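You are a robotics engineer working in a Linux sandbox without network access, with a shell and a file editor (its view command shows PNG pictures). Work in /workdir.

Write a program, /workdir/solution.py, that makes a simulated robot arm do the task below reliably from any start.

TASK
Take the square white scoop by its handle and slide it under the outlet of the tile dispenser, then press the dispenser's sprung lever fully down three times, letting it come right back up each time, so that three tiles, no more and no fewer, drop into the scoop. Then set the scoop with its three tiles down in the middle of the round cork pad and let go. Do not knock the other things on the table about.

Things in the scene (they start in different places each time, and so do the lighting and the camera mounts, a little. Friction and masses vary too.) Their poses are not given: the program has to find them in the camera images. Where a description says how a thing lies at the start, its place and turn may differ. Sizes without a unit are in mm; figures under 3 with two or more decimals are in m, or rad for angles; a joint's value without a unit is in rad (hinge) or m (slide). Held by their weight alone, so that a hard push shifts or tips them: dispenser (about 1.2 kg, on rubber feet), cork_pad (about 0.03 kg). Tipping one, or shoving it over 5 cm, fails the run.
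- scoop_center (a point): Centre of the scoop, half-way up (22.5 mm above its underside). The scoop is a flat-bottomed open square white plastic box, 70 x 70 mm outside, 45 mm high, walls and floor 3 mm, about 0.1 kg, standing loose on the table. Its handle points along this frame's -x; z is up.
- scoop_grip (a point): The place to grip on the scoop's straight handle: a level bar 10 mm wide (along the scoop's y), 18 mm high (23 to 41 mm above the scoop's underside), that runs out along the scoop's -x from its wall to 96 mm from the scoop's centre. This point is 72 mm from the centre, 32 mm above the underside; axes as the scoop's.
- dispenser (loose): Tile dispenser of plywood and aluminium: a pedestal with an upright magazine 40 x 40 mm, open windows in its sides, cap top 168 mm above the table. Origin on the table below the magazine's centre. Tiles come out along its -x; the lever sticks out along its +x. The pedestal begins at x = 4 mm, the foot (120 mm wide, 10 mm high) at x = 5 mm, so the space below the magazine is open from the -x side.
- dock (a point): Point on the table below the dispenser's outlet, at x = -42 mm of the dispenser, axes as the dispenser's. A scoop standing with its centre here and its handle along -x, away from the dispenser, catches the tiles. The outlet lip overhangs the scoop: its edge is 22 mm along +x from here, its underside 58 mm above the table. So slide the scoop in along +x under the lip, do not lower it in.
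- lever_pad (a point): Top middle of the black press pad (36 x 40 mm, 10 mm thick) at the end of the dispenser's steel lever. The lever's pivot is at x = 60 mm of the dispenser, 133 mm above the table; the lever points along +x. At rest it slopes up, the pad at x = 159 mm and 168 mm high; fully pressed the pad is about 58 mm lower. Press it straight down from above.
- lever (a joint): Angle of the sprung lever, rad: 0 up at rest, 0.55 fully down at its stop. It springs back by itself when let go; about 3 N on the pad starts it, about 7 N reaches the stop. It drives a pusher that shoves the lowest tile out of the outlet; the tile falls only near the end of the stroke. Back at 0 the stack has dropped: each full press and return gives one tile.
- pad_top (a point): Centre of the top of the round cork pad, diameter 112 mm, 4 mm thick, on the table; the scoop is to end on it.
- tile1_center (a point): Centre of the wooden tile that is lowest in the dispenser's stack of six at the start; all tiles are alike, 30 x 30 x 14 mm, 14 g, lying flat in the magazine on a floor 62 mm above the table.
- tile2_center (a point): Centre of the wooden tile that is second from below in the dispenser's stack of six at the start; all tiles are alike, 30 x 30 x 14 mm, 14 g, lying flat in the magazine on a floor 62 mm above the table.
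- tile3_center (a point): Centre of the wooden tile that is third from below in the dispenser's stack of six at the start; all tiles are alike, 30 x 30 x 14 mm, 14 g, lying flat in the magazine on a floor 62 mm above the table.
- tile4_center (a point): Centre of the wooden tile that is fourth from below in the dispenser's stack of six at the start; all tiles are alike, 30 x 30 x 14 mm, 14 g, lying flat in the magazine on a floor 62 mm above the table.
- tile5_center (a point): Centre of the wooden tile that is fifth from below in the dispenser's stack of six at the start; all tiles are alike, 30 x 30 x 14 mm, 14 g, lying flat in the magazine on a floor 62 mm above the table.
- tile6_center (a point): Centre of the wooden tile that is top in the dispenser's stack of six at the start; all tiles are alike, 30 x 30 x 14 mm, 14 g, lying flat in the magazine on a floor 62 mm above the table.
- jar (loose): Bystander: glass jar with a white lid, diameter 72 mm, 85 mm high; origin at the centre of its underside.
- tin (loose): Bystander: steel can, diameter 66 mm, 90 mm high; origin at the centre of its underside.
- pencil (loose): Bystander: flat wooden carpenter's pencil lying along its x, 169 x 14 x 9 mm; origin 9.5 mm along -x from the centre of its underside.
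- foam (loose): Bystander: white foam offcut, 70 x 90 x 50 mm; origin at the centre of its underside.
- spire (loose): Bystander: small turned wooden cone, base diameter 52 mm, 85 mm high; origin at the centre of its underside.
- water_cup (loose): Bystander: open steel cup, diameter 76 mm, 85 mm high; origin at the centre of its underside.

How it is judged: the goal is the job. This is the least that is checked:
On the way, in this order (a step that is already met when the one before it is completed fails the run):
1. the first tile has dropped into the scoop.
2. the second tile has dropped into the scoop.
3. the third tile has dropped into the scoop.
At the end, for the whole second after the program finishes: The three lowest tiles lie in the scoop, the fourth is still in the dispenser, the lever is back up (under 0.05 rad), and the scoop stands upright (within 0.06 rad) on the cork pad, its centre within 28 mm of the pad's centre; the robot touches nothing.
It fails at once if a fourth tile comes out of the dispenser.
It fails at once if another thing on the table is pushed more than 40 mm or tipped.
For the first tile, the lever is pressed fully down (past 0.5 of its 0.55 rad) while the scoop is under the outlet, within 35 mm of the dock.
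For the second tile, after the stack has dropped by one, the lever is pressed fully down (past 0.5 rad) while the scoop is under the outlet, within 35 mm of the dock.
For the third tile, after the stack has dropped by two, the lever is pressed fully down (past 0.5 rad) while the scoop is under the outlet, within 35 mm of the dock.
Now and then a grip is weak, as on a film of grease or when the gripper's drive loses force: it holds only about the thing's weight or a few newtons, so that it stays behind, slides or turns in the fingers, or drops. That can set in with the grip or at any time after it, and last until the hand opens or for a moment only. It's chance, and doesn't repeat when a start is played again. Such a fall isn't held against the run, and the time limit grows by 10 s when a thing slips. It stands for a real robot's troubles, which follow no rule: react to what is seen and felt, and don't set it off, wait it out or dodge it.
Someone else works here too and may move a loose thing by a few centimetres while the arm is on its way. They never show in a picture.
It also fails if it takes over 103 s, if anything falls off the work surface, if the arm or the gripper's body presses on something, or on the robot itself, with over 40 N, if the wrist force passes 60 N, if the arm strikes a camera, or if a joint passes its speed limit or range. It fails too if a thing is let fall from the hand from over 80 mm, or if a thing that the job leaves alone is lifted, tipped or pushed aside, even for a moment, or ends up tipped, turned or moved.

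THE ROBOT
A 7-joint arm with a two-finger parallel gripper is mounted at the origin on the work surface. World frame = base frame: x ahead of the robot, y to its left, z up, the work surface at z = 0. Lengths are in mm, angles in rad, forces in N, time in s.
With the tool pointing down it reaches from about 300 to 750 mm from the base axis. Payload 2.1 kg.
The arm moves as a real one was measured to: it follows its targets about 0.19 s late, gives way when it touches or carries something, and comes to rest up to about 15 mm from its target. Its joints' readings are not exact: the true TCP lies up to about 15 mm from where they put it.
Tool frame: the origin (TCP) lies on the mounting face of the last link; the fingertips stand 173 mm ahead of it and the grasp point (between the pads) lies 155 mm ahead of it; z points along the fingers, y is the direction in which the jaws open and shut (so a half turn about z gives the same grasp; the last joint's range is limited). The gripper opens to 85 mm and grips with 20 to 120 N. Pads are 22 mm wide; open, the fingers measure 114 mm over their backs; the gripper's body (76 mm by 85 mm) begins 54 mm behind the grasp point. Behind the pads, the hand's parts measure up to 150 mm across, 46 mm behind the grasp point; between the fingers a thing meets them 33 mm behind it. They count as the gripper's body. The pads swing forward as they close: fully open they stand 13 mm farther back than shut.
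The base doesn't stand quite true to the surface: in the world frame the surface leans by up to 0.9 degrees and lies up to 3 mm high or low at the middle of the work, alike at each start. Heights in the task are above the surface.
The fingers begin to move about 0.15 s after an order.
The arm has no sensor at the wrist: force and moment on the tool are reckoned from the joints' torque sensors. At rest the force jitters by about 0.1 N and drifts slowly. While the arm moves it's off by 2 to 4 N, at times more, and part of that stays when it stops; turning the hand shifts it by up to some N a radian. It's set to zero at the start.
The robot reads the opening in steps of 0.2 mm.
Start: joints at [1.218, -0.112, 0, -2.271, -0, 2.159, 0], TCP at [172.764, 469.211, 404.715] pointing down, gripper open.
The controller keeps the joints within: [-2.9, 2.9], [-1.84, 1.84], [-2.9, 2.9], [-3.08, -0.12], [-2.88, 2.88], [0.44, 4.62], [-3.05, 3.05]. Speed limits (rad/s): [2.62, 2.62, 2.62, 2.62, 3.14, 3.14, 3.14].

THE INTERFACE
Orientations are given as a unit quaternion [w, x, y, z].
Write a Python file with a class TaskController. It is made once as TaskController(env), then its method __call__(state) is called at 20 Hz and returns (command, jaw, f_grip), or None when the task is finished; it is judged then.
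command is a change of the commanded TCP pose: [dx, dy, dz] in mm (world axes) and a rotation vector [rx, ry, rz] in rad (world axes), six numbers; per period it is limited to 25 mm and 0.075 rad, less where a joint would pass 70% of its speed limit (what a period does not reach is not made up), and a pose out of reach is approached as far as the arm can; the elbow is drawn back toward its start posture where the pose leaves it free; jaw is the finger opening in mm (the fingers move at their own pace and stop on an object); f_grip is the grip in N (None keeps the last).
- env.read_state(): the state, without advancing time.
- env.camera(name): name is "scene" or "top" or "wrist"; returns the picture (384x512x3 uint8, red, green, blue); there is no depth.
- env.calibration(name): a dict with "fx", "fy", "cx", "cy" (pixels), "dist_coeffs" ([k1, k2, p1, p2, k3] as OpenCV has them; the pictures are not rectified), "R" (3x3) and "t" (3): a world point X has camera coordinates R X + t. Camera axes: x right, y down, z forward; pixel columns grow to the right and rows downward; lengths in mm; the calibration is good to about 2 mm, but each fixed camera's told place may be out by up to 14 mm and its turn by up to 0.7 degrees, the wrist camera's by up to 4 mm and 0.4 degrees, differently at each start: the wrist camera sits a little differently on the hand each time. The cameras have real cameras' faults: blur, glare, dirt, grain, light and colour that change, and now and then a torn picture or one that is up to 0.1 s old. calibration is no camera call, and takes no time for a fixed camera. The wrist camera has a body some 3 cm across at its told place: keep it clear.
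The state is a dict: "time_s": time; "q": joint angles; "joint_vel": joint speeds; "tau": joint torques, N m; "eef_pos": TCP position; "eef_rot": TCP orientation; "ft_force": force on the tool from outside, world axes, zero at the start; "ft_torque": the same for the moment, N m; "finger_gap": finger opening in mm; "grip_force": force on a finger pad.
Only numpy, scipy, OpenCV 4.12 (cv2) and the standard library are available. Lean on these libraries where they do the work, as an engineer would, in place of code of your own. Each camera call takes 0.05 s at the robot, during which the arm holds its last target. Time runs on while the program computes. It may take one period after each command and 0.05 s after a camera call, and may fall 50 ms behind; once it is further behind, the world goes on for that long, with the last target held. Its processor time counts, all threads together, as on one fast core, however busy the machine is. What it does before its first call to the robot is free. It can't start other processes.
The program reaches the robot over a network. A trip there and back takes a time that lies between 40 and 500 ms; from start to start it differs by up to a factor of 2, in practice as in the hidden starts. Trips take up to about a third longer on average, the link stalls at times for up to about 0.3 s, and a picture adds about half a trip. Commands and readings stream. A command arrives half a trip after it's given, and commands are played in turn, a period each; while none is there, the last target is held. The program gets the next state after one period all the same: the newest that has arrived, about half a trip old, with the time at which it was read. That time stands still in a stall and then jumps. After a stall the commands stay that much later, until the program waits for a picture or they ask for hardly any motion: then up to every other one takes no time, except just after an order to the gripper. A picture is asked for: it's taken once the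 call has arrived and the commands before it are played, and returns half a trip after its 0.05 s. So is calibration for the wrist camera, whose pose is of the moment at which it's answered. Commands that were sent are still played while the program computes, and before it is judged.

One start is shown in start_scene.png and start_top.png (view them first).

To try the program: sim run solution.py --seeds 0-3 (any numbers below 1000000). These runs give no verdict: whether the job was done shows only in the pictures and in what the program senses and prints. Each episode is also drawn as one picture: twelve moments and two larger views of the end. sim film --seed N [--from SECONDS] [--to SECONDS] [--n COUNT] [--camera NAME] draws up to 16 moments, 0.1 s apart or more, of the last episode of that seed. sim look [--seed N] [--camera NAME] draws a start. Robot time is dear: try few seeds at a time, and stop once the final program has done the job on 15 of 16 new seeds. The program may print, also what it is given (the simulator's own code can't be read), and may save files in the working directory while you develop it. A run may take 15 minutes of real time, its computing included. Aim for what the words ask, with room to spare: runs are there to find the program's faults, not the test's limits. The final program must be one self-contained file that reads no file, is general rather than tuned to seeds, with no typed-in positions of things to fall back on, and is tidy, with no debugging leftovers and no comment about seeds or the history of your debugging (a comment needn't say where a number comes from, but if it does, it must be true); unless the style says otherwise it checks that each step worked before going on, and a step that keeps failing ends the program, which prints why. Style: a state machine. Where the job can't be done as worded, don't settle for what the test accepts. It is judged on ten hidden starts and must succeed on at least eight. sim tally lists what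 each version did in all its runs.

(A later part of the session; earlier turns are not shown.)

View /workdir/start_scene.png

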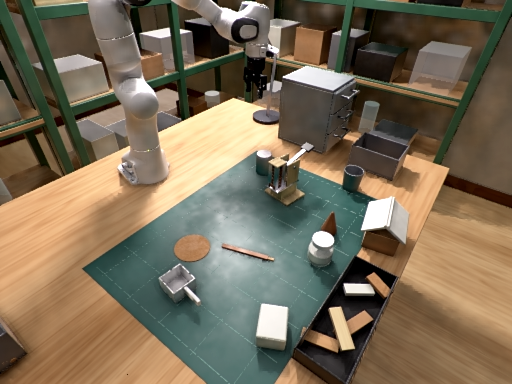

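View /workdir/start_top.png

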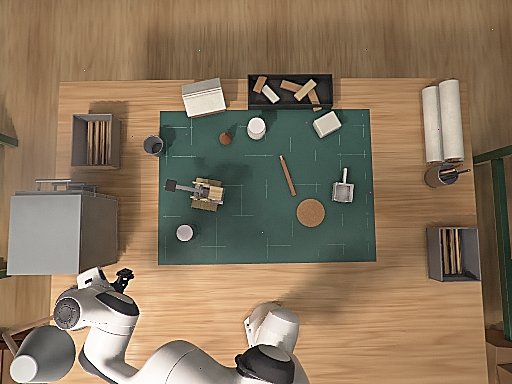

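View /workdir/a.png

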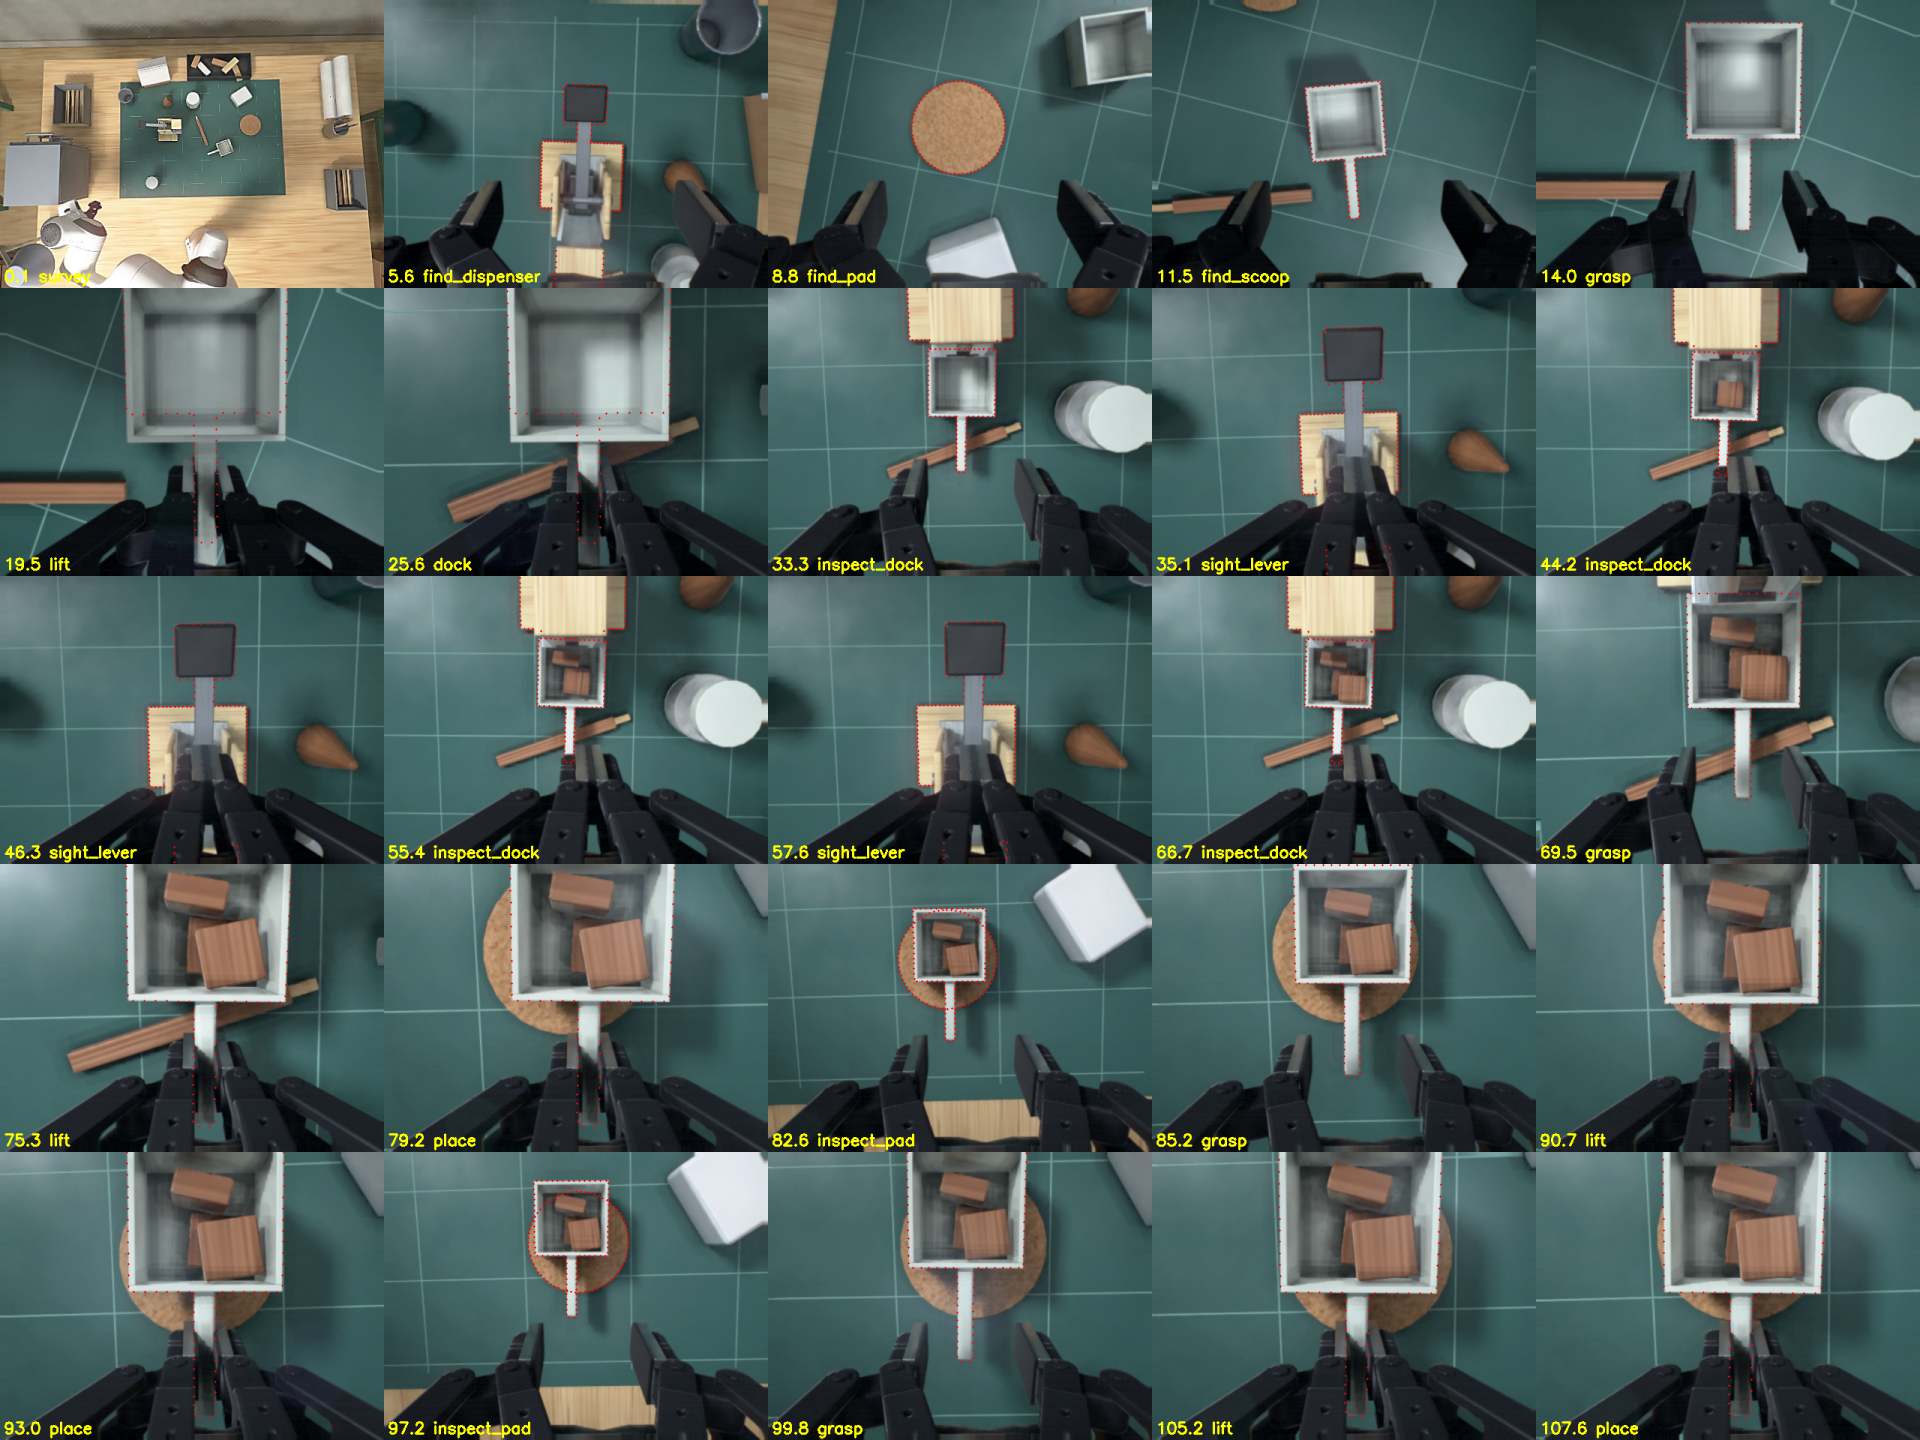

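```bash
cd /workdir; python3 tr.py 1 11.5 20 3; echo; python3 tr.py 1 24 31.5 4; echo; python3 tr.py 1 35 42.5 2; echo; python3 tr.py 1 88 95 4
```

```bash
cd /workdir; sim film --seed 1 --from 37.5 --to 42 --n 12 --camera wrist; cp "$(ls -t pics/* | head -1)" b.png
```

View /workdir/b.png

```text
11.63 grasp [-182.   125.6  159.6] [-207.3  104.1  185.4] b [ 3.4 19.8  3.5] F [4.4 4.5 0.1] 85.0 0
11.79 grasp [-173.3  122.   125.5] [-207.1  104.3  185.1] b [ 2.1 20.   2.1] F [4.4 4.  0.2] 85.0 0
11.95 grasp [-166.6  119.3   99.3] [-204.3  104.9  180.5] b [ 0.7 20.   1.3] F [4.2 3.3 1.4] 65.9 0
12.11 grasp [-164.5  118.4   91.2] [-197.9  105.8  161.4] b [-0.6 20.   1.8] F [2.8 4.  2.2] 46.2 0
12.25 grasp [-164.5  118.4   91.2] [-189.9  106.4  131.6] b [-2.  20.   2.4] F [2.1 5.6 1.2] 46.0 0
12.41 grasp [-164.5  118.4   91.2] [-183.4  107.8  103.9] b [-3.3 20.   3.1] F [2.2 5.1 0.8] 46.0 0
12.55 grasp [-164.5  118.4   91.2] [-181.   109.5   94.2] b [-4.7 20.   3.8] F [2.2 5.5 2.5] 46.0 0
12.70 grasp [-164.5  118.4   91.2] [-180.5  109.4   93.9] b [-6.  20.   4.4] F [1.6 6.1 3.5] 46.0 0
12.85 grasp [-164.5  118.4   91.2] [-179.6  109.2   93.9] b [-7.4 20.   3.7] F [1.8 6.1 3.2] 46.0 0
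13.00 grasp [-164.5  118.4   91.2] [-178.9  109.    94. ] b [-8.7 20.   2.9] F [1.9 5.5 3. ] 46.0 0
13.14 grasp [-164.5  118.4   91.2] [-178.6  108.6   94.1] b [-10.1  20.    2.2] F [1.7 5.6 3. ] 46.0 0
13.30 grasp [-164.5  118.4   91.2] [-178.6  108.1   94.3] b [-11.4  20.    1.3] F [1.6 5.9 3.1] 46.0 0
13.45 grasp [-164.5  118.4   91.2] [-178.6  107.9   94.3] b [-12.8  20.    0.5] F [1.9 5.8 3.3] 46.0 0
13.59 grasp [-164.5  118.4   91.2] [-178.6  108.5   93.6] b [-14.1  20.   -0.3] F [2.3 5.6 3. ] 46.0 0
13.75 grasp [-164.5  118.4   90.2] [-178.6  109.8   92.5] b [-15.5  20.   -0.5] F [2.5 6.4 2.5] 46.0 0
14.21 grasp [-164.7  118.6   81.2] [-178.8  112.9   89.9] b [-16.8  20.   -0.4] F [2.9 6.9 1.7] 46.0 0
14.32 grasp [-164.9  118.7   69.2] [-178.8  112.9   89.8] b [-18.2  20.   -0.5] F [2.9 6.9 1.7] 46.0 0
14.50 grasp [-165.1  118.8   57.2] [-179.6  113.9   88.7] b [-19.4  20.   -0.5] F [2.5 7.3 1.2] 46.0 0
14.65 grasp [-165.2  119.    45.3] [-181.5  117.    83.8] b [-20.   20.   -0.6] F [2.7 7.6 1.8] 46.0 0
14.79 grasp [-165.3  119.1   39.6] [-182.5  120.    74.5] b [-19.8  20.   -0.7] F [2.9 6.3 1.5] 46.0 0
14.96 grasp [-165.3  119.1   39.6] [-182.4  122.9   60.8] b [-18.8  20.   -0.8] F [1.7 6.7 1.6] 46.0 0
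15.11 grasp [-165.3  119.1   39.6] [-181.6  126.2   49.2] b [-17.5  20.   -1. ] F [1.9 3.7 1.7] 46.0 0
15.25 grasp [-165.3  119.1   39.6] [-180.8  128.3   43.6] b [-16.1  20.   -1.1] F [2.4 4.8 0.1] 46.0 0
15.41 grasp [-165.3  119.1   39.6] [-180.7  127.6   43.3] b [-14.8  20.   -1.2] F [2.2 5.1 0.4] 46.0 0
15.53 grasp [-165.3  119.1   39.6] [-180.8  126.    44.2] b [-13.4  20.   -2.3] F [ 2.2  4.8 -0.1] 46.0 0
15.70 grasp [-165.3  119.1   39.6] [-181.   124.4   44.8] b [-12.5  20.   -3.2] F [ 1.4  4.5 -0.4] 46.0 0
15.84 grasp [-165.3  119.1   39.6] [-181.2  123.2   44.7] b [-11.3  20.   -4.5] F [ 0.9  5.  -0.7] 46.0 0
16.00 grasp [-165.3  119.1   39.6] [-181.3  122.3   43.9] b [-10.3  20.   -5.8] F [ 0.3  4.8 -0.3] 46.0 0
16.15 grasp [-165.3  119.1   39.6] [-181.4  121.5   42.9] b [-9.5 20.  -6.7] F [ 0.4  4.3 -0.1] 46.0 0
16.30 grasp [-165.3  119.1   39.6] [-181.6  120.6   41.6] b [-8.9 20.  -7.4] F [0.2 5.1 0.4] 46.0 0
16.46 grasp [-165.3  119.1   39.6] [-181.7  119.6   40.3] b [-8.7 20.  -7.6] F [0.4 4.6 0.7] 46.0 0
16.60 grasp [-165.3  119.1   39.6] [-181.7  118.9   39.3] b [-8.7 20.  -7.6] F [0.2 4.9 0.9] 46.0 0
16.76 grasp [-165.3  119.1   39.6] [-181.8  118.3   38.5] b [-8.7 20.  -7.6] F [0.  4.9 1.1] 46.0 0
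16.89 grasp [-165.3  119.1   39.6] [-181.8  118.1   38.2] b [-8.7 20.  -7.6] F [0.  4.9 1. ] 31.5 0
17.05 lift [-165.3  119.1   40.4] [-181.6  117.6   38.2] b [-8.8 20.  -7.5] F [-2.4  3.8  7.9] 8.5 75
17.20 lift [-165.3  119.1   47.1] [-181.8  116.8   38.6] b [-9.3 20.  -7.3] F [-0.3  5.5  1.3] 8.1 98
17.36 lift [-165.3  119.1   56.1] [-181.8  116.8   38.6] b [-9.9 20.  -7. ] F [-0.1  5.4  1. ] 8.1 98
17.48 lift [-165.3  119.1   61.4] [-181.7  116.8   38.7] b [-10.4  20.   -6.7] F [0.2 5.3 0.7] 8.1 98
17.65 lift [-165.3  119.1   61.6] [-180.9  115.9   39.4] b [-11.1  20.   -6.6] F [-0.1  5.2 -0.9] 8.1 98
17.80 lift [-165.3  119.1   61.6] [-180.4  113.3   43.7] b [-12.3  20.   -6.6] F [0.5 6.9 0.1] 8.1 98
17.96 lift [-165.3  119.1   61.6] [-181.1  111.1   49.1] b [-13.7  20.   -6.4] F [ 0.9  6.8 -0.3] 8.1 98
18.10 lift [-165.3  119.1   61.6] [-181.4  110.6   51.1] b [-15.   20.   -5.3] F [ 1.   6.6 -0.4] 8.1 98
18.26 lift [-165.3  119.1   61.6] [-181.5  111.2   51. ] b [-16.4  20.   -3.9] F [ 1.5  5.8 -0.1] 8.1 98
18.39 lift [-165.3  119.1   61.6] [-181.7  112.4   50.6] b [-17.7  20.   -2.6] F [1.4 5.8 0.4] 8.1 98
18.56 lift [-165.3  119.1   61.6] [-182.2  114.1   51.2] b [-19.   20.   -1.2] F [ 1.2  5.6 -0.1] 8.1 98
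18.71 lift [-165.3  119.1   61.6] [-182.7  115.6   52.6] b [-20.   20.    0.1] F [ 2.1  5.3 -0.2] 8.1 98
18.86 lift [-165.3  119.1   61.6] [-182.7  117.2   54.2] b [-20.   20.    1.5] F [ 2.6  4.9 -0.4] 8.1 98
19.00 lift [-165.3  119.1   61.6] [-182.6  118.6   55.6] b [-20.   20.    2.8] F [ 2.8  4.1 -0.3] 8.1 98
19.16 lift [-165.3  119.1   61.6] [-182.4  119.5   57.1] b [-19.9  20.    4.1] F [ 2.4  3.7 -0.5] 8.1 98
19.71 carry [-164.9  115.5   60.9] [-181.6  119.4   61.3] b [-19.7  20.    4.3] F [ 2.6  3.3 -0.8] 8.1 98
19.86 carry [-164.1  105.    60.2] [-181.6  119.6   61.3] b [-19.5  20.    4.4] F [ 2.6  3.1 -1.1] 8.1 98

24.00 carry [-146.2   -2.4   58.9] [-115.   -16.5   58. ] b [1.  3.7 8.2] F [-6.8  6.6 -1.6] 8.1 98
24.19 carry [-146.2   -2.4   58.9] [-114.9  -13.8   60.2] b [-0.8  1.9  8. ] F [-7.7  7.1 -1.1] 8.1 98
24.41 carry [-146.2   -2.4   58.9] [-114.8  -11.6   61.3] b [-2.6  0.1  7.3] F [-8.3  8.3 -1.4] 8.1 98
24.60 carry [-146.2   -2.4   58.9] [-115.    -9.9   61.4] b [-4.4 -1.7  6.4] F [-7.7  8.4 -1.2] 8.1 98
24.81 carry [-146.2   -2.4   58.9] [-116.5   -8.3   60.7] b [-6.2 -3.5  5.6] F [-7.9  8.8 -0.5] 8.1 98
25.01 carry [-146.2   -2.4   58.9] [-118.3   -6.9   59.6] b [-8.  -5.3  5.2] F [-7.1  8.8 -0.6] 8.1 98
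25.21 carry [-146.2   -2.4   58.9] [-120.    -5.6   58.8] b [-9.5 -7.1  5.2] F [-7.1  9.4  0.5] 8.1 98
25.70 dock [-140.2   -2.7   54.5] [-123.7   -3.1   58.3] b [-9.9 -8.9  5.2] F [-6.6  9.9 -0.5] 8.1 98
25.90 dock [-135.1   -2.9   45.1] [-123.2   -3.    58.4] b [-10.1 -10.7   3.8] F [-7.   9.9 -0.5] 8.1 98
26.09 dock [-135.1   -2.9   40.7] [-119.2   -1.9   56.6] b [-10.1 -12.5   2. ] F [-6.6  7.4 -0.7] 8.1 98
26.29 dock [-135.1   -2.9   40.7] [-114.8    1.    51.5] b [ -9.2 -14.3   0.2] F [-7.1  8.4 -0.9] 8.1 98
26.50 dock [-135.1   -2.9   40.7] [-117.2    2.7   44.8] b [ -7.5 -16.1  -0.3] F [-7.5  8.4 -1.8] 8.1 98
26.70 dock [-135.1   -2.9   40.7] [-120.6    3.3   42.3] b [ -5.7 -17.9  -0.5] F [-7.5  8.3 -0.6] 8.1 98
26.80 dock [-135.1   -2.9   40.7] [-121.7    3.5   42. ] b [ -4.4 -19.3  -0.9] F [-7.5  7.7 -0.5] 8.1 98
27.10 dock [-135.1   -2.9   40.7] [-124.1    3.6   42. ] b [ -2.6 -20.   -1.3] F [-7.4  7.9 -1. ] 8.1 98
27.29 dock [-135.1   -2.9   40.7] [-125.     3.7   41.9] b [ -0.8 -20.   -1.7] F [-7.5  7.9 -1.6] 8.1 98
27.48 dock [-135.1   -2.9   40.7] [-125.9    3.1   41.7] b [  1.  -20.   -2.1] F [-7.8  7.6 -1.6] 8.1 98
27.70 dock [-134.6   -2.9   40.7] [-126.1    1.2   41.4] b [  2.7 -20.   -2.4] F [-8.   7.6 -1.1] 8.1 98
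27.90 dock [-128.1   -2.9   40.7] [-125.8   -0.8   40.9] b [  3.7 -20.   -2.5] F [-8.1  8.2 -1.2] 8.1 98
28.09 dock [-120.1   -2.9   40.7] [-125.5   -2.7   40.5] b [  4.  -20.   -2.5] F [-7.8  8.  -0.7] 8.1 98
28.30 dock [-113.1   -2.9   40.7] [-122.9   -4.4   40.4] b [  3.7 -20.   -2.3] F [-6.9  7.6 -1.4] 8.1 98
28.48 dock [-112.1   -2.9   40.7] [-115.9   -4.8   40.2] b [  3.2 -20.   -2.2] F [-7.   6.4 -0.4] 8.1 98
28.69 dock [-112.1   -2.9   40.7] [-107.9   -4.6   40.4] b [  2.5 -20.   -2. ] F [-7.5  7.3 -1.8] 8.1 98
28.89 dock [-112.1   -2.9   40.7] [-103.9   -4.5   40.5] b [  1.9 -20.   -2. ] F [-7.3  7.7 -2. ] 8.1 98
29.09 dock [-112.1   -2.9   40.7] [-103.8   -4.5   40.5] b [  1.3 -20.   -1.9] F [-6.9  7.9 -2.1] 8.1 98
29.29 dock [-112.1   -2.9   40.7] [-104.1   -4.7   40.5] b [  0.6 -20.   -1.8] F [-7.2  8.2 -2.1] 8.1 98
29.50 dock [-112.1   -2.9   40.7] [-104.5   -5.1   40.6] b [ -0.1 -20.   -1.7] F [-7.3  8.4 -1.8] 8.1 98
29.69 dock [-112.1   -2.9   40.7] [-104.7   -5.5   40.8] b [ -1.  -20.   -1.7] F [-7.3  8.4 -1.8] 8.1 98
29.89 dock [-112.1   -2.9   40.7] [-104.6   -5.9   40.9] b [ -2.1 -20.   -1.7] F [-7.4  8.1 -1.9] 8.1 98
30.09 dock [-112.1   -2.9   39.6] [-104.3   -6.2   41. ] b [ -2.7 -20.   -1.8] F [-7.8  8.  -1.7] 8.1 98
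30.29 dock [-112.1   -2.9   34.6] [-103.9   -6.3   41.1] b [ -2.7 -20.   -1.8] F [-7.8  8.3 -1.9] 8.1 98
30.49 dock [-112.1   -2.9   33.6] [-103.6   -6.1   40.8] b [ -2.7 -20.   -1.8] F [-7.3  9.  -1.9] 8.1 98
30.69 release [-112.1   -2.9   33.6] [-103.5   -6.    39.7] b [ -2.7 -20.   -1.8] F [-8.4  8.9  1.2] 8.1 99
30.90 release [-112.1   -2.9   33.6] [-103.5   -6.2   39.5] b [ -2.7 -20.   -1.8] F [-8.3  8.8  1.6] 8.1 99
31.10 release [-112.1   -2.9   33.6] [-103.3   -6.2   39. ] b [ -2.7 -20.   -1.8] F [-7.3  9.3 -0.5] 19.0 0
31.29 back_off [-112.2   -2.9   58.6] [-103.1   -5.8   36.2] b [ -2.7 -20.   -1.8] F [-7.7  8.6 -0. ] 45.6 0
31.48 back_off [-112.2   -2.8   96.1] [-103.    -5.7   35.4] b [ -2.7 -20.   -1.8] F [-7.9  8.4  0.1] 46.0 0

35.13 press [ 97.    1.6 229.8] [ 92.8   0.  230.8] b [  1.5 -20.   -0.9] F [-8.7  8.7  1.4] 0.0 0
35.24 press [110.6   1.3 226.8] [ 93.2  -0.3 230.7] b [  1.1 -20.   -0.9] F [-8.8  8.6  1.6] 0.0 0
35.34 press [130.1   0.8 222.4] [ 93.4  -0.4 230.7] b [  0.8 -20.   -0.9] F [-8.8  8.3  1.5] 0.0 0
35.44 press [148.4   0.4 217.1] [ 94.5  -0.4 230.6] b [  0.4 -20.   -1. ] F [-8.9  7.3  1.7] 0.0 0
35.54 press [159.7   0.1 208.2] [100.   -0.1 230. ] b [  0.1 -20.   -1.1] F [-8.6  7.1  1.2] 0.0 0
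35.65 press [163.2   0.  201. ] [113.5   0.7 227.9] b [ -0.1 -20.   -1.3] F [-8.5  7.   1.1] 0.0 0
35.74 press [163.2   0.  199.1] [130.2   1.8 224.8] b [  0.  -20.   -1.7] F [-9.3  7.7  1.7] 0.0 0
35.84 press [163.2   0.  199.1] [148.9   3.1 219.1] b [  0.4 -20.   -2.1] F [-9.  10.5  1.6] 0.0 0
35.94 press [163.2   0.  199.1] [162.6   4.1 210.7] b [  1.1 -20.   -2.5] F [-8.2  9.   2.3] 0.0 0
36.04 press [163.2   0.  199.1] [168.5   4.1 202.1] b [  1.9 -20.   -2.8] F [-9.   8.7  2.4] 0.0 0
36.13 press [163.2   0.  199.1] [168.9   3.1 196.9] b [  2.5 -20.   -2.5] F [-8.9  8.3  0.5] 0.0 0
36.23 press [163.2   0.  199.1] [167.6   1.3 195.2] b [  2.8 -20.   -1.9] F [-9.5  8.8  1. ] 0.0 0
36.35 press [163.2   0.  199.1] [166.4  -0.8 196. ] b [  2.7 -20.   -1.2] F [-9.4  8.8  1.1] 0.0 0
36.44 press [163.2   0.  199.1] [165.9  -2.  197. ] b [  2.4 -20.   -0.8] F [-9.6  8.3  1. ] 0.0 0
36.53 press [163.2   0.  199.1] [165.7  -2.9 197.7] b [  1.9 -20.   -0.6] F [-9.2  8.3 -0.1] 0.0 0
36.65 press [163.2   0.  199.1] [165.7  -3.6 198.4] b [  1.3 -20.   -0.4] F [-9.1  8.  -0.2] 0.0 0
36.74 press [163.2   0.  199.1] [165.8  -3.9 198.6] b [  0.6 -20.   -0.3] F [-9.1  7.9  0.2] 0.0 0
36.84 press [163.2   0.  199.1] [166.   -3.9 198.7] b [ -0.1 -20.   -0.3] F [-9.1  7.7  0. ] 0.0 0
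36.93 press [163.2   0.  199.1] [166.2  -3.8 198.7] b [ -0.8 -20.   -0.2] F [-9.   7.6  0.2] 0.0 0
37.04 press [163.2   0.  199.1] [166.3  -3.7 198.6] b [ -1.4 -20.   -0.1] F [-8.8  7.3  0.3] 0.0 0
37.14 press [163.2   0.  199.1] [166.5  -3.6 198.5] b [ -2.1 -20.    0. ] F [-8.8  7.5  0.3] 0.0 0
37.24 press [163.2   0.  199.1] [166.7  -3.5 198.4] b [ -2.7 -20.    0.1] F [-8.8  7.3  0.1] 0.0 0
37.35 press [163.2   0.  198.4] [166.9  -3.4 198.3] b [ -3.1 -20.    0.2] F [-8.5  7.4  0.1] 0.0 0
37.45 press [163.2   0.  195.3] [167.1  -3.3 198.3] b [ -3.1 -20.    0.2] F [-8.3  7.4  0. ] 0.0 0
37.54 press [163.2   0.  190.3] [167.2  -3.2 198.2] b [ -3.1 -20.    0.2] F [-8.4  7.4  0.1] 0.0 0
37.64 press [163.2   0.  185.3] [167.4  -3.1 198.1] b [ -3.1 -20.    0.2] F [-8.3  7.5 -0.1] 0.0 0
37.75 press [163.2   0.  180.3] [167.4  -3.1 198.1] b [ -3.1 -20.    0.2] F [-8.4  7.4  0. ] 0.0 0
37.83 press [163.2   0.  175.3] [167.3  -3.  197.6] b [ -3.1 -20.    0.2] F [-8.5  7.8  0.3] 0.0 0
37.95 press [163.2   0.  170.3] [167.   -2.6 194.7] b [ -3.1 -20.    0.2] F [-8.4  9.   0.8] 0.0 0
38.05 press [163.2   0.  165.3] [167.2  -2.6 190.9] b [ -3.1 -20.    0.2] F [-8.8  9.9  2.8] 0.0 1
38.14 press [163.2   0.  160.3] [168.3  -2.6 187.7] b [ -3.1 -20.    0.2] F [-8.8  9.5  3.2] 0.0 1
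38.25 press [163.2   0.  155.3] [169.4  -2.6 183.7] b [ -3.1 -20.    0.2] F [-7.4  9.7  3.2] 0.0 1
38.34 press [163.2   0.  150.3] [170.3  -2.6 180.1] b [ -3.1 -20.    0.2] F [-7.1  8.5  3.4] 0.0 2
38.43 press [163.2   0.  145.7] [171.   -2.6 176.4] b [ -3.1 -20.    0.2] F [-7.2  7.7  3.7] 0.0 2
38.55 press [163.2   0.  143.3] [171.8  -2.6 171.6] b [ -3.1 -20.    0.2] F [-7.6  9.9  4. ] 0.0 2
38.64 press [163.2   0.  142.4] [172.4  -2.7 167.6] b [ -3.1 -20.    0.2] F [-7.1 10.2  5.1] 0.0 2
38.74 press [163.2   0.  141.2] [172.8  -2.7 163.2] b [ -3.1 -20.    0.2] F [-8.  10.8  6. ] 0.0 2
38.83 press [163.2   0.  140. ] [173.   -2.8 159.6] b [ -3.1 -20.    0.2] F [-8.  11.3  6.1] 0.0 2
38.93 press [163.2   0.  138.8] [173.1  -2.8 156.1] b [ -3.1 -20.    0.2] F [-7.9 10.8  5.7] 0.0 2
39.04 press [163.2   0.  137.6] [173.1  -2.9 154.3] b [ -3.1 -20.    0.2] F [-8.  10.7  6.3] 0.0 2
39.14 press [163.2   0.  136.4] [173.1  -2.9 153.5] b [ -3.1 -20.    0.2] F [-8.2 11.2  6.6] 0.0 2
39.24 press [163.2   0.  135.2] [173.1  -2.9 152.8] b [ -3.1 -20.    0.2] F [-8.5 11.2  6.4] 0.0 2
39.35 press [163.2   0.  134. ] [173.1  -2.9 152. ] b [ -3.1 -20.    0.2] F [-8.3 11.2  6.3] 0.0 2
39.44 press [163.2   0.  132.8] [173.   -2.9 151.1] b [ -3.1 -20.    0.2] F [-9.  11.   6.4] 0.0 3
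39.54 press [163.2   0.  131.6] [173.   -2.9 149.9] b [ -3.1 -20.    0.2] F [-8.9 11.2  6.8] 0.0 3
39.63 press [163.2   0.  130.4] [173.   -2.9 148.9] b [ -3.1 -20.    0.2] F [-8.7 11.2  6.8] 0.0 3
39.75 press [163.2   0.  129.2] [172.9  -2.9 147.6] b [ -3.1 -20.    0.2] F [-8.9 11.4  6.4] 0.0 3
39.85 press [163.2   0.  128. ] [172.8  -2.9 146.4] b [ -3.1 -20.    0.2] F [-9.6 11.3  6.1] 0.0 3
39.85 press [163.2   0.  126.8] [172.8  -2.9 146.4] b [ -3.1 -20.    0.2] F [-9.6 11.3  6.1] 0.0 3
40.05 press [163.2   0.  125.6] [172.6  -3.  144.2] b [ -3.1 -20.    0.2] F [-9.6 10.9  6.4] 0.0 3
40.15 press [163.2   0.  124.4] [172.5  -3.  143.3] b [ -3.1 -20.    0.2] F [-9.6 11.1  6.6] 0.0 3
40.24 press [163.2   0.  123.2] [172.5  -3.  142.6] b [ -3.1 -20.    0.2] F [-10.2  11.    7. ] 0.0 3
40.34 press [163.2   0.  122. ] [172.4  -3.  141.8] b [ -3.1 -20.    0.2] F [-10.4  11.1   6.5] 0.0 3
40.45 press [163.2   0.  120.8] [172.2  -3.  140.7] b [ -3.1 -20.    0.2] F [-10.4  11.3   7. ] 0.0 3
40.54 press [163.2   0.  119.6] [172.1  -3.  139.7] b [ -3.1 -20.    0.2] F [-10.2  11.3   6.9] 0.0 3
40.62 press [163.2   0.  118.4] [172.   -3.  138.8] b [ -3.1 -20.    0.2] F [-9.7 11.2  7.2] 0.0 3
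40.73 press [163.2   0.  117.2] [171.8  -3.1 137.5] b [ -3.1 -20.    0.2] F [-10.  11.   7.] 0.0 3
40.84 press [163.2   0.  116. ] [171.6  -3.1 136.4] b [ -3.1 -20.    0.2] F [-9.7 11.4  6.9] 0.0 3
40.95 press [163.2   0.  114.8] [171.4  -3.1 135.2] b [ -3.1 -20.    0.2] F [-9.3 10.9  7.5] 0.0 3
41.03 press [163.2   0.  113.6] [171.2  -3.1 134.3] b [ -3.1 -20.    0.2] F [-9.  10.9  7.2] 0.0 3
41.13 press [163.2   0.  113. ] [171.1  -3.3 133.3] b [ -3.1 -20.    0.2] F [-9.3 10.8  8. ] -0.0 3
41.24 press [163.2   0.  116.7] [171.2  -3.6 133.1] b [ -3.1 -20.    0.2] F [-9.4 10.8  8.8] -0.0 4
41.35 press [163.2   0.  125.5] [171.2  -3.6 133. ] b [ -3.1 -20.    0.2] F [-9.7 10.8  9.6] -0.0 4
41.44 press [163.2   0.  135.5] [171.2  -3.6 133. ] b [ -3.1 -20.    0.2] F [-10.1  10.6  10.4] -0.0 4
41.55 press [163.2   0.  145.5] [171.3  -3.6 133. ] b [ -3.1 -20.    0.2] F [-10.3  10.7  10.6] -0.0 4
41.65 press [163.2   0.  155.5] [171.3  -3.6 133.1] b [ -3.1 -20.    0.2] F [-10.4  10.5   9.6] -0.0 4
41.74 press [163.2   0.  165.5] [171.4  -3.9 133.9] b [ -3.1 -20.    0.2] F [-11.7  10.    7.3] 0.0 3
41.84 press [163.2   0.  175.5] [171.8  -3.8 136.7] b [ -3.1 -20.    0.2] F [-11.7   9.6   5.3] 0.0 3
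41.94 press [163.2   0.  183.8] [172.7  -3.6 143. ] b [ -3.1 -20.    0.2] F [-10.3  11.5   4.1] 0.0 2
42.05 press [163.2   0.  187.1] [173.4  -3.4 152.9] b [ -3.1 -20.    0.2] F [-10.6  12.3   4. ] 0.0 2
42.14 press [163.2   0.  194.6] [173.2  -3.2 162.3] b [ -3.1 -20.    0.2] F [-10.9  10.3   3.6] 0.0 2
42.25 press [163.2   0.  210.3] [172.1  -3.1 173. ] b [ -3.1 -20.    0.2] F [-11.7   9.    3.1] 0.0 1
42.33 press [163.2   0.  219.3] [170.9  -3.  179.4] b [ -3.1 -20.    0.2] F [-10.7   9.4   3.2] 0.0 1
42.42 inspect_dock [160.5  -0.1 220. ] [169.3  -3.3 185.5] b [ -3.3 -20.    0.2] F [-10.5   9.6   2.6] 0.0 1

88.12 grasp [-449.4  -13.1   49.6] [-440.7  -14.1   48.6] b [  3.8 -20.   -4.1] F [-9.7  8.6  2.4] 15.3 0
88.33 lift [-449.5  -13.1   54.1] [-441.  -15.   49.] b [  3.4 -20.   -3.9] F [-8.8  8.8  2.8] 7.9 98
88.53 lift [-449.6  -13.    66.1] [-441.   -15.1   49.1] b [  2.6 -20.   -3.7] F [-9.2  9.   2.2] 9.2 39
88.73 lift [-449.6  -13.    71.6] [-441.5  -15.8   49.8] b [  1.8 -20.   -3.6] F [-9.9  9.7  1.1] 9.2 39
88.92 lift [-449.6  -13.    71.6] [-443.8  -18.8   53.9] b [  0.3 -20.   -3.6] F [-9.1  8.9  0.3] 9.2 38
89.13 lift [-449.6  -13.    71.6] [-445.5  -20.2   59.6] b [ -1.5 -20.   -3.5] F [-9.2  8.7 -0.4] 7.7 100
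89.33 lift [-449.6  -13.    71.6] [-445.9  -19.2   60.3] b [ -3.3 -20.   -1.9] F [-8.7  8.5 -0.1] 7.7 100
89.53 lift [-449.6  -13.    71.6] [-445.8  -17.3   59.8] b [ -5.  -20.   -0.1] F [-8.7  8.9  0.3] 7.7 100
89.72 lift [-449.6  -13.    71.6] [-445.5  -15.3   60.6] b [ -6.1 -20.    1.7] F [-8.   9.2  0.1] 7.7 100
89.92 lift [-449.6  -13.    71.6] [-445.6  -13.9   62.7] b [ -6.5 -20.    3.5] F [-8.6  9.3 -0.2] 7.7 100
90.13 lift [-449.6  -13.    71.6] [-445.8  -13.    65.2] b [ -6.6 -20.    5.3] F [-8.7  9.2 -1.5] 7.7 100
90.33 lift [-449.6  -13.    71.6] [-445.8  -12.8   67. ] b [ -6.5 -20.    7.1] F [-9.1  8.8 -1.5] 7.7 100
90.91 carry [-451.6  -12.7   70.9] [-446.   -13.1   70.8] b [ -6.5 -20.    7.5] F [-8.1  8.8 -2.1] 7.7 100
91.11 carry [-453.5  -12.4   70.9] [-445.6  -12.    70.6] b [ -6.4 -20.    7.8] F [-8.3  9.  -1.4] 7.7 100
91.30 carry [-453.5  -12.4   70.9] [-443.9   -8.2   70. ] b [ -5.3 -20.    8.3] F [-6.7  8.8 -0.7] 7.7 100
91.50 carry [-453.5  -12.4   70.9] [-442.9   -5.8   70.4] b [ -3.5 -20.    8.6] F [-6.8  8.8 -0.4] 7.7 100
91.70 carry [-453.5  -12.4   70.9] [-443.    -6.8   71.4] b [ -1.7 -20.    8.6] F [-6.8  9.  -0.2] 7.7 100
91.91 carry [-453.5  -12.4   70.9] [-442.6   -8.6   72.7] b [ -0.  -20.    8.1] F [-6.9  9.2 -0.3] 7.7 100
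92.11 carry [-453.5  -12.4   70.9] [-442.3  -10.1   73.9] b [  1.  -20.    7.2] F [-6.9  9.2 -0.9] 7.7 100
92.31 carry [-453.5  -12.4   70.9] [-441.   -11.8   74.8] b [  1.5 -20.    6. ] F [-6.8  8.8 -0.8] 7.7 100
92.49 carry [-453.5  -12.4   70.9] [-439.6  -13.    75.3] b [  1.4 -20.    4.5] F [-7.1  8.9 -1.4] 7.7 100
92.71 carry [-453.5  -12.4   70.9] [-438.6  -13.6   75.5] b [  1.  -20.    2.9] F [-6.7  8.8 -1.4] 7.7 100
93.18 place [-453.4  -12.1   63.4] [-437.3  -12.7   74.3] b [  0.9 -20.    1.7] F [-6.3  8.1 -0.8] 7.7 100
93.39 place [-453.4  -11.9   55.7] [-437.1  -12.6   73.7] b [  0.8 -20.    0.6] F [-6.1  8.4 -0.3] 7.7 100
93.59 place [-453.4  -11.9   53.4] [-435.7  -11.    68.2] b [  0.8 -20.    0.4] F [-5.6  7.8 -0.2] 7.7 100
93.79 place [-453.3  -11.9   47.6] [-433.8   -7.9   58.9] b [  0.8 -20.    0.4] F [-6.9  8.3 -0.6] 7.7 100
93.97 place [-453.3  -11.9   45.7] [-433.1   -6.9   55.5] b [  0.8 -20.    0.4] F [-7.4  7.2  0.6] 7.7 100
94.18 release [-453.3  -11.9   45.7] [-433.    -6.9   51.9] b [  0.8 -20.    0.4] F [-7.3  6.2  0.9] 7.7 100
94.39 release [-453.3  -11.9   45.7] [-433.2   -7.2   49.9] b [  0.8 -20.    0.4] F [-7.3  6.2  1.4] 7.7 100
94.60 back_off [-453.3  -11.9   48.2] [-433.1   -7.7   50.2] b [  0.8 -20.    0.4] F [-7.8  6.6  2.5] 25.9 0
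94.80 back_off [-453.6  -11.8   80.7] [-433.3   -8.6   50.9] b [  0.8 -20.    0.4] F [-8.1  6.5  2.5] 46.0 0
95.00 back_off [-453.9  -11.6  113.2] [-434.1  -10.1   52.5] b [  0.8 -20.    0.4] F [-8.3  7.1  1.7] 46.0 0
```

```text
picture: /workdir/pics/part_0_1.png
```

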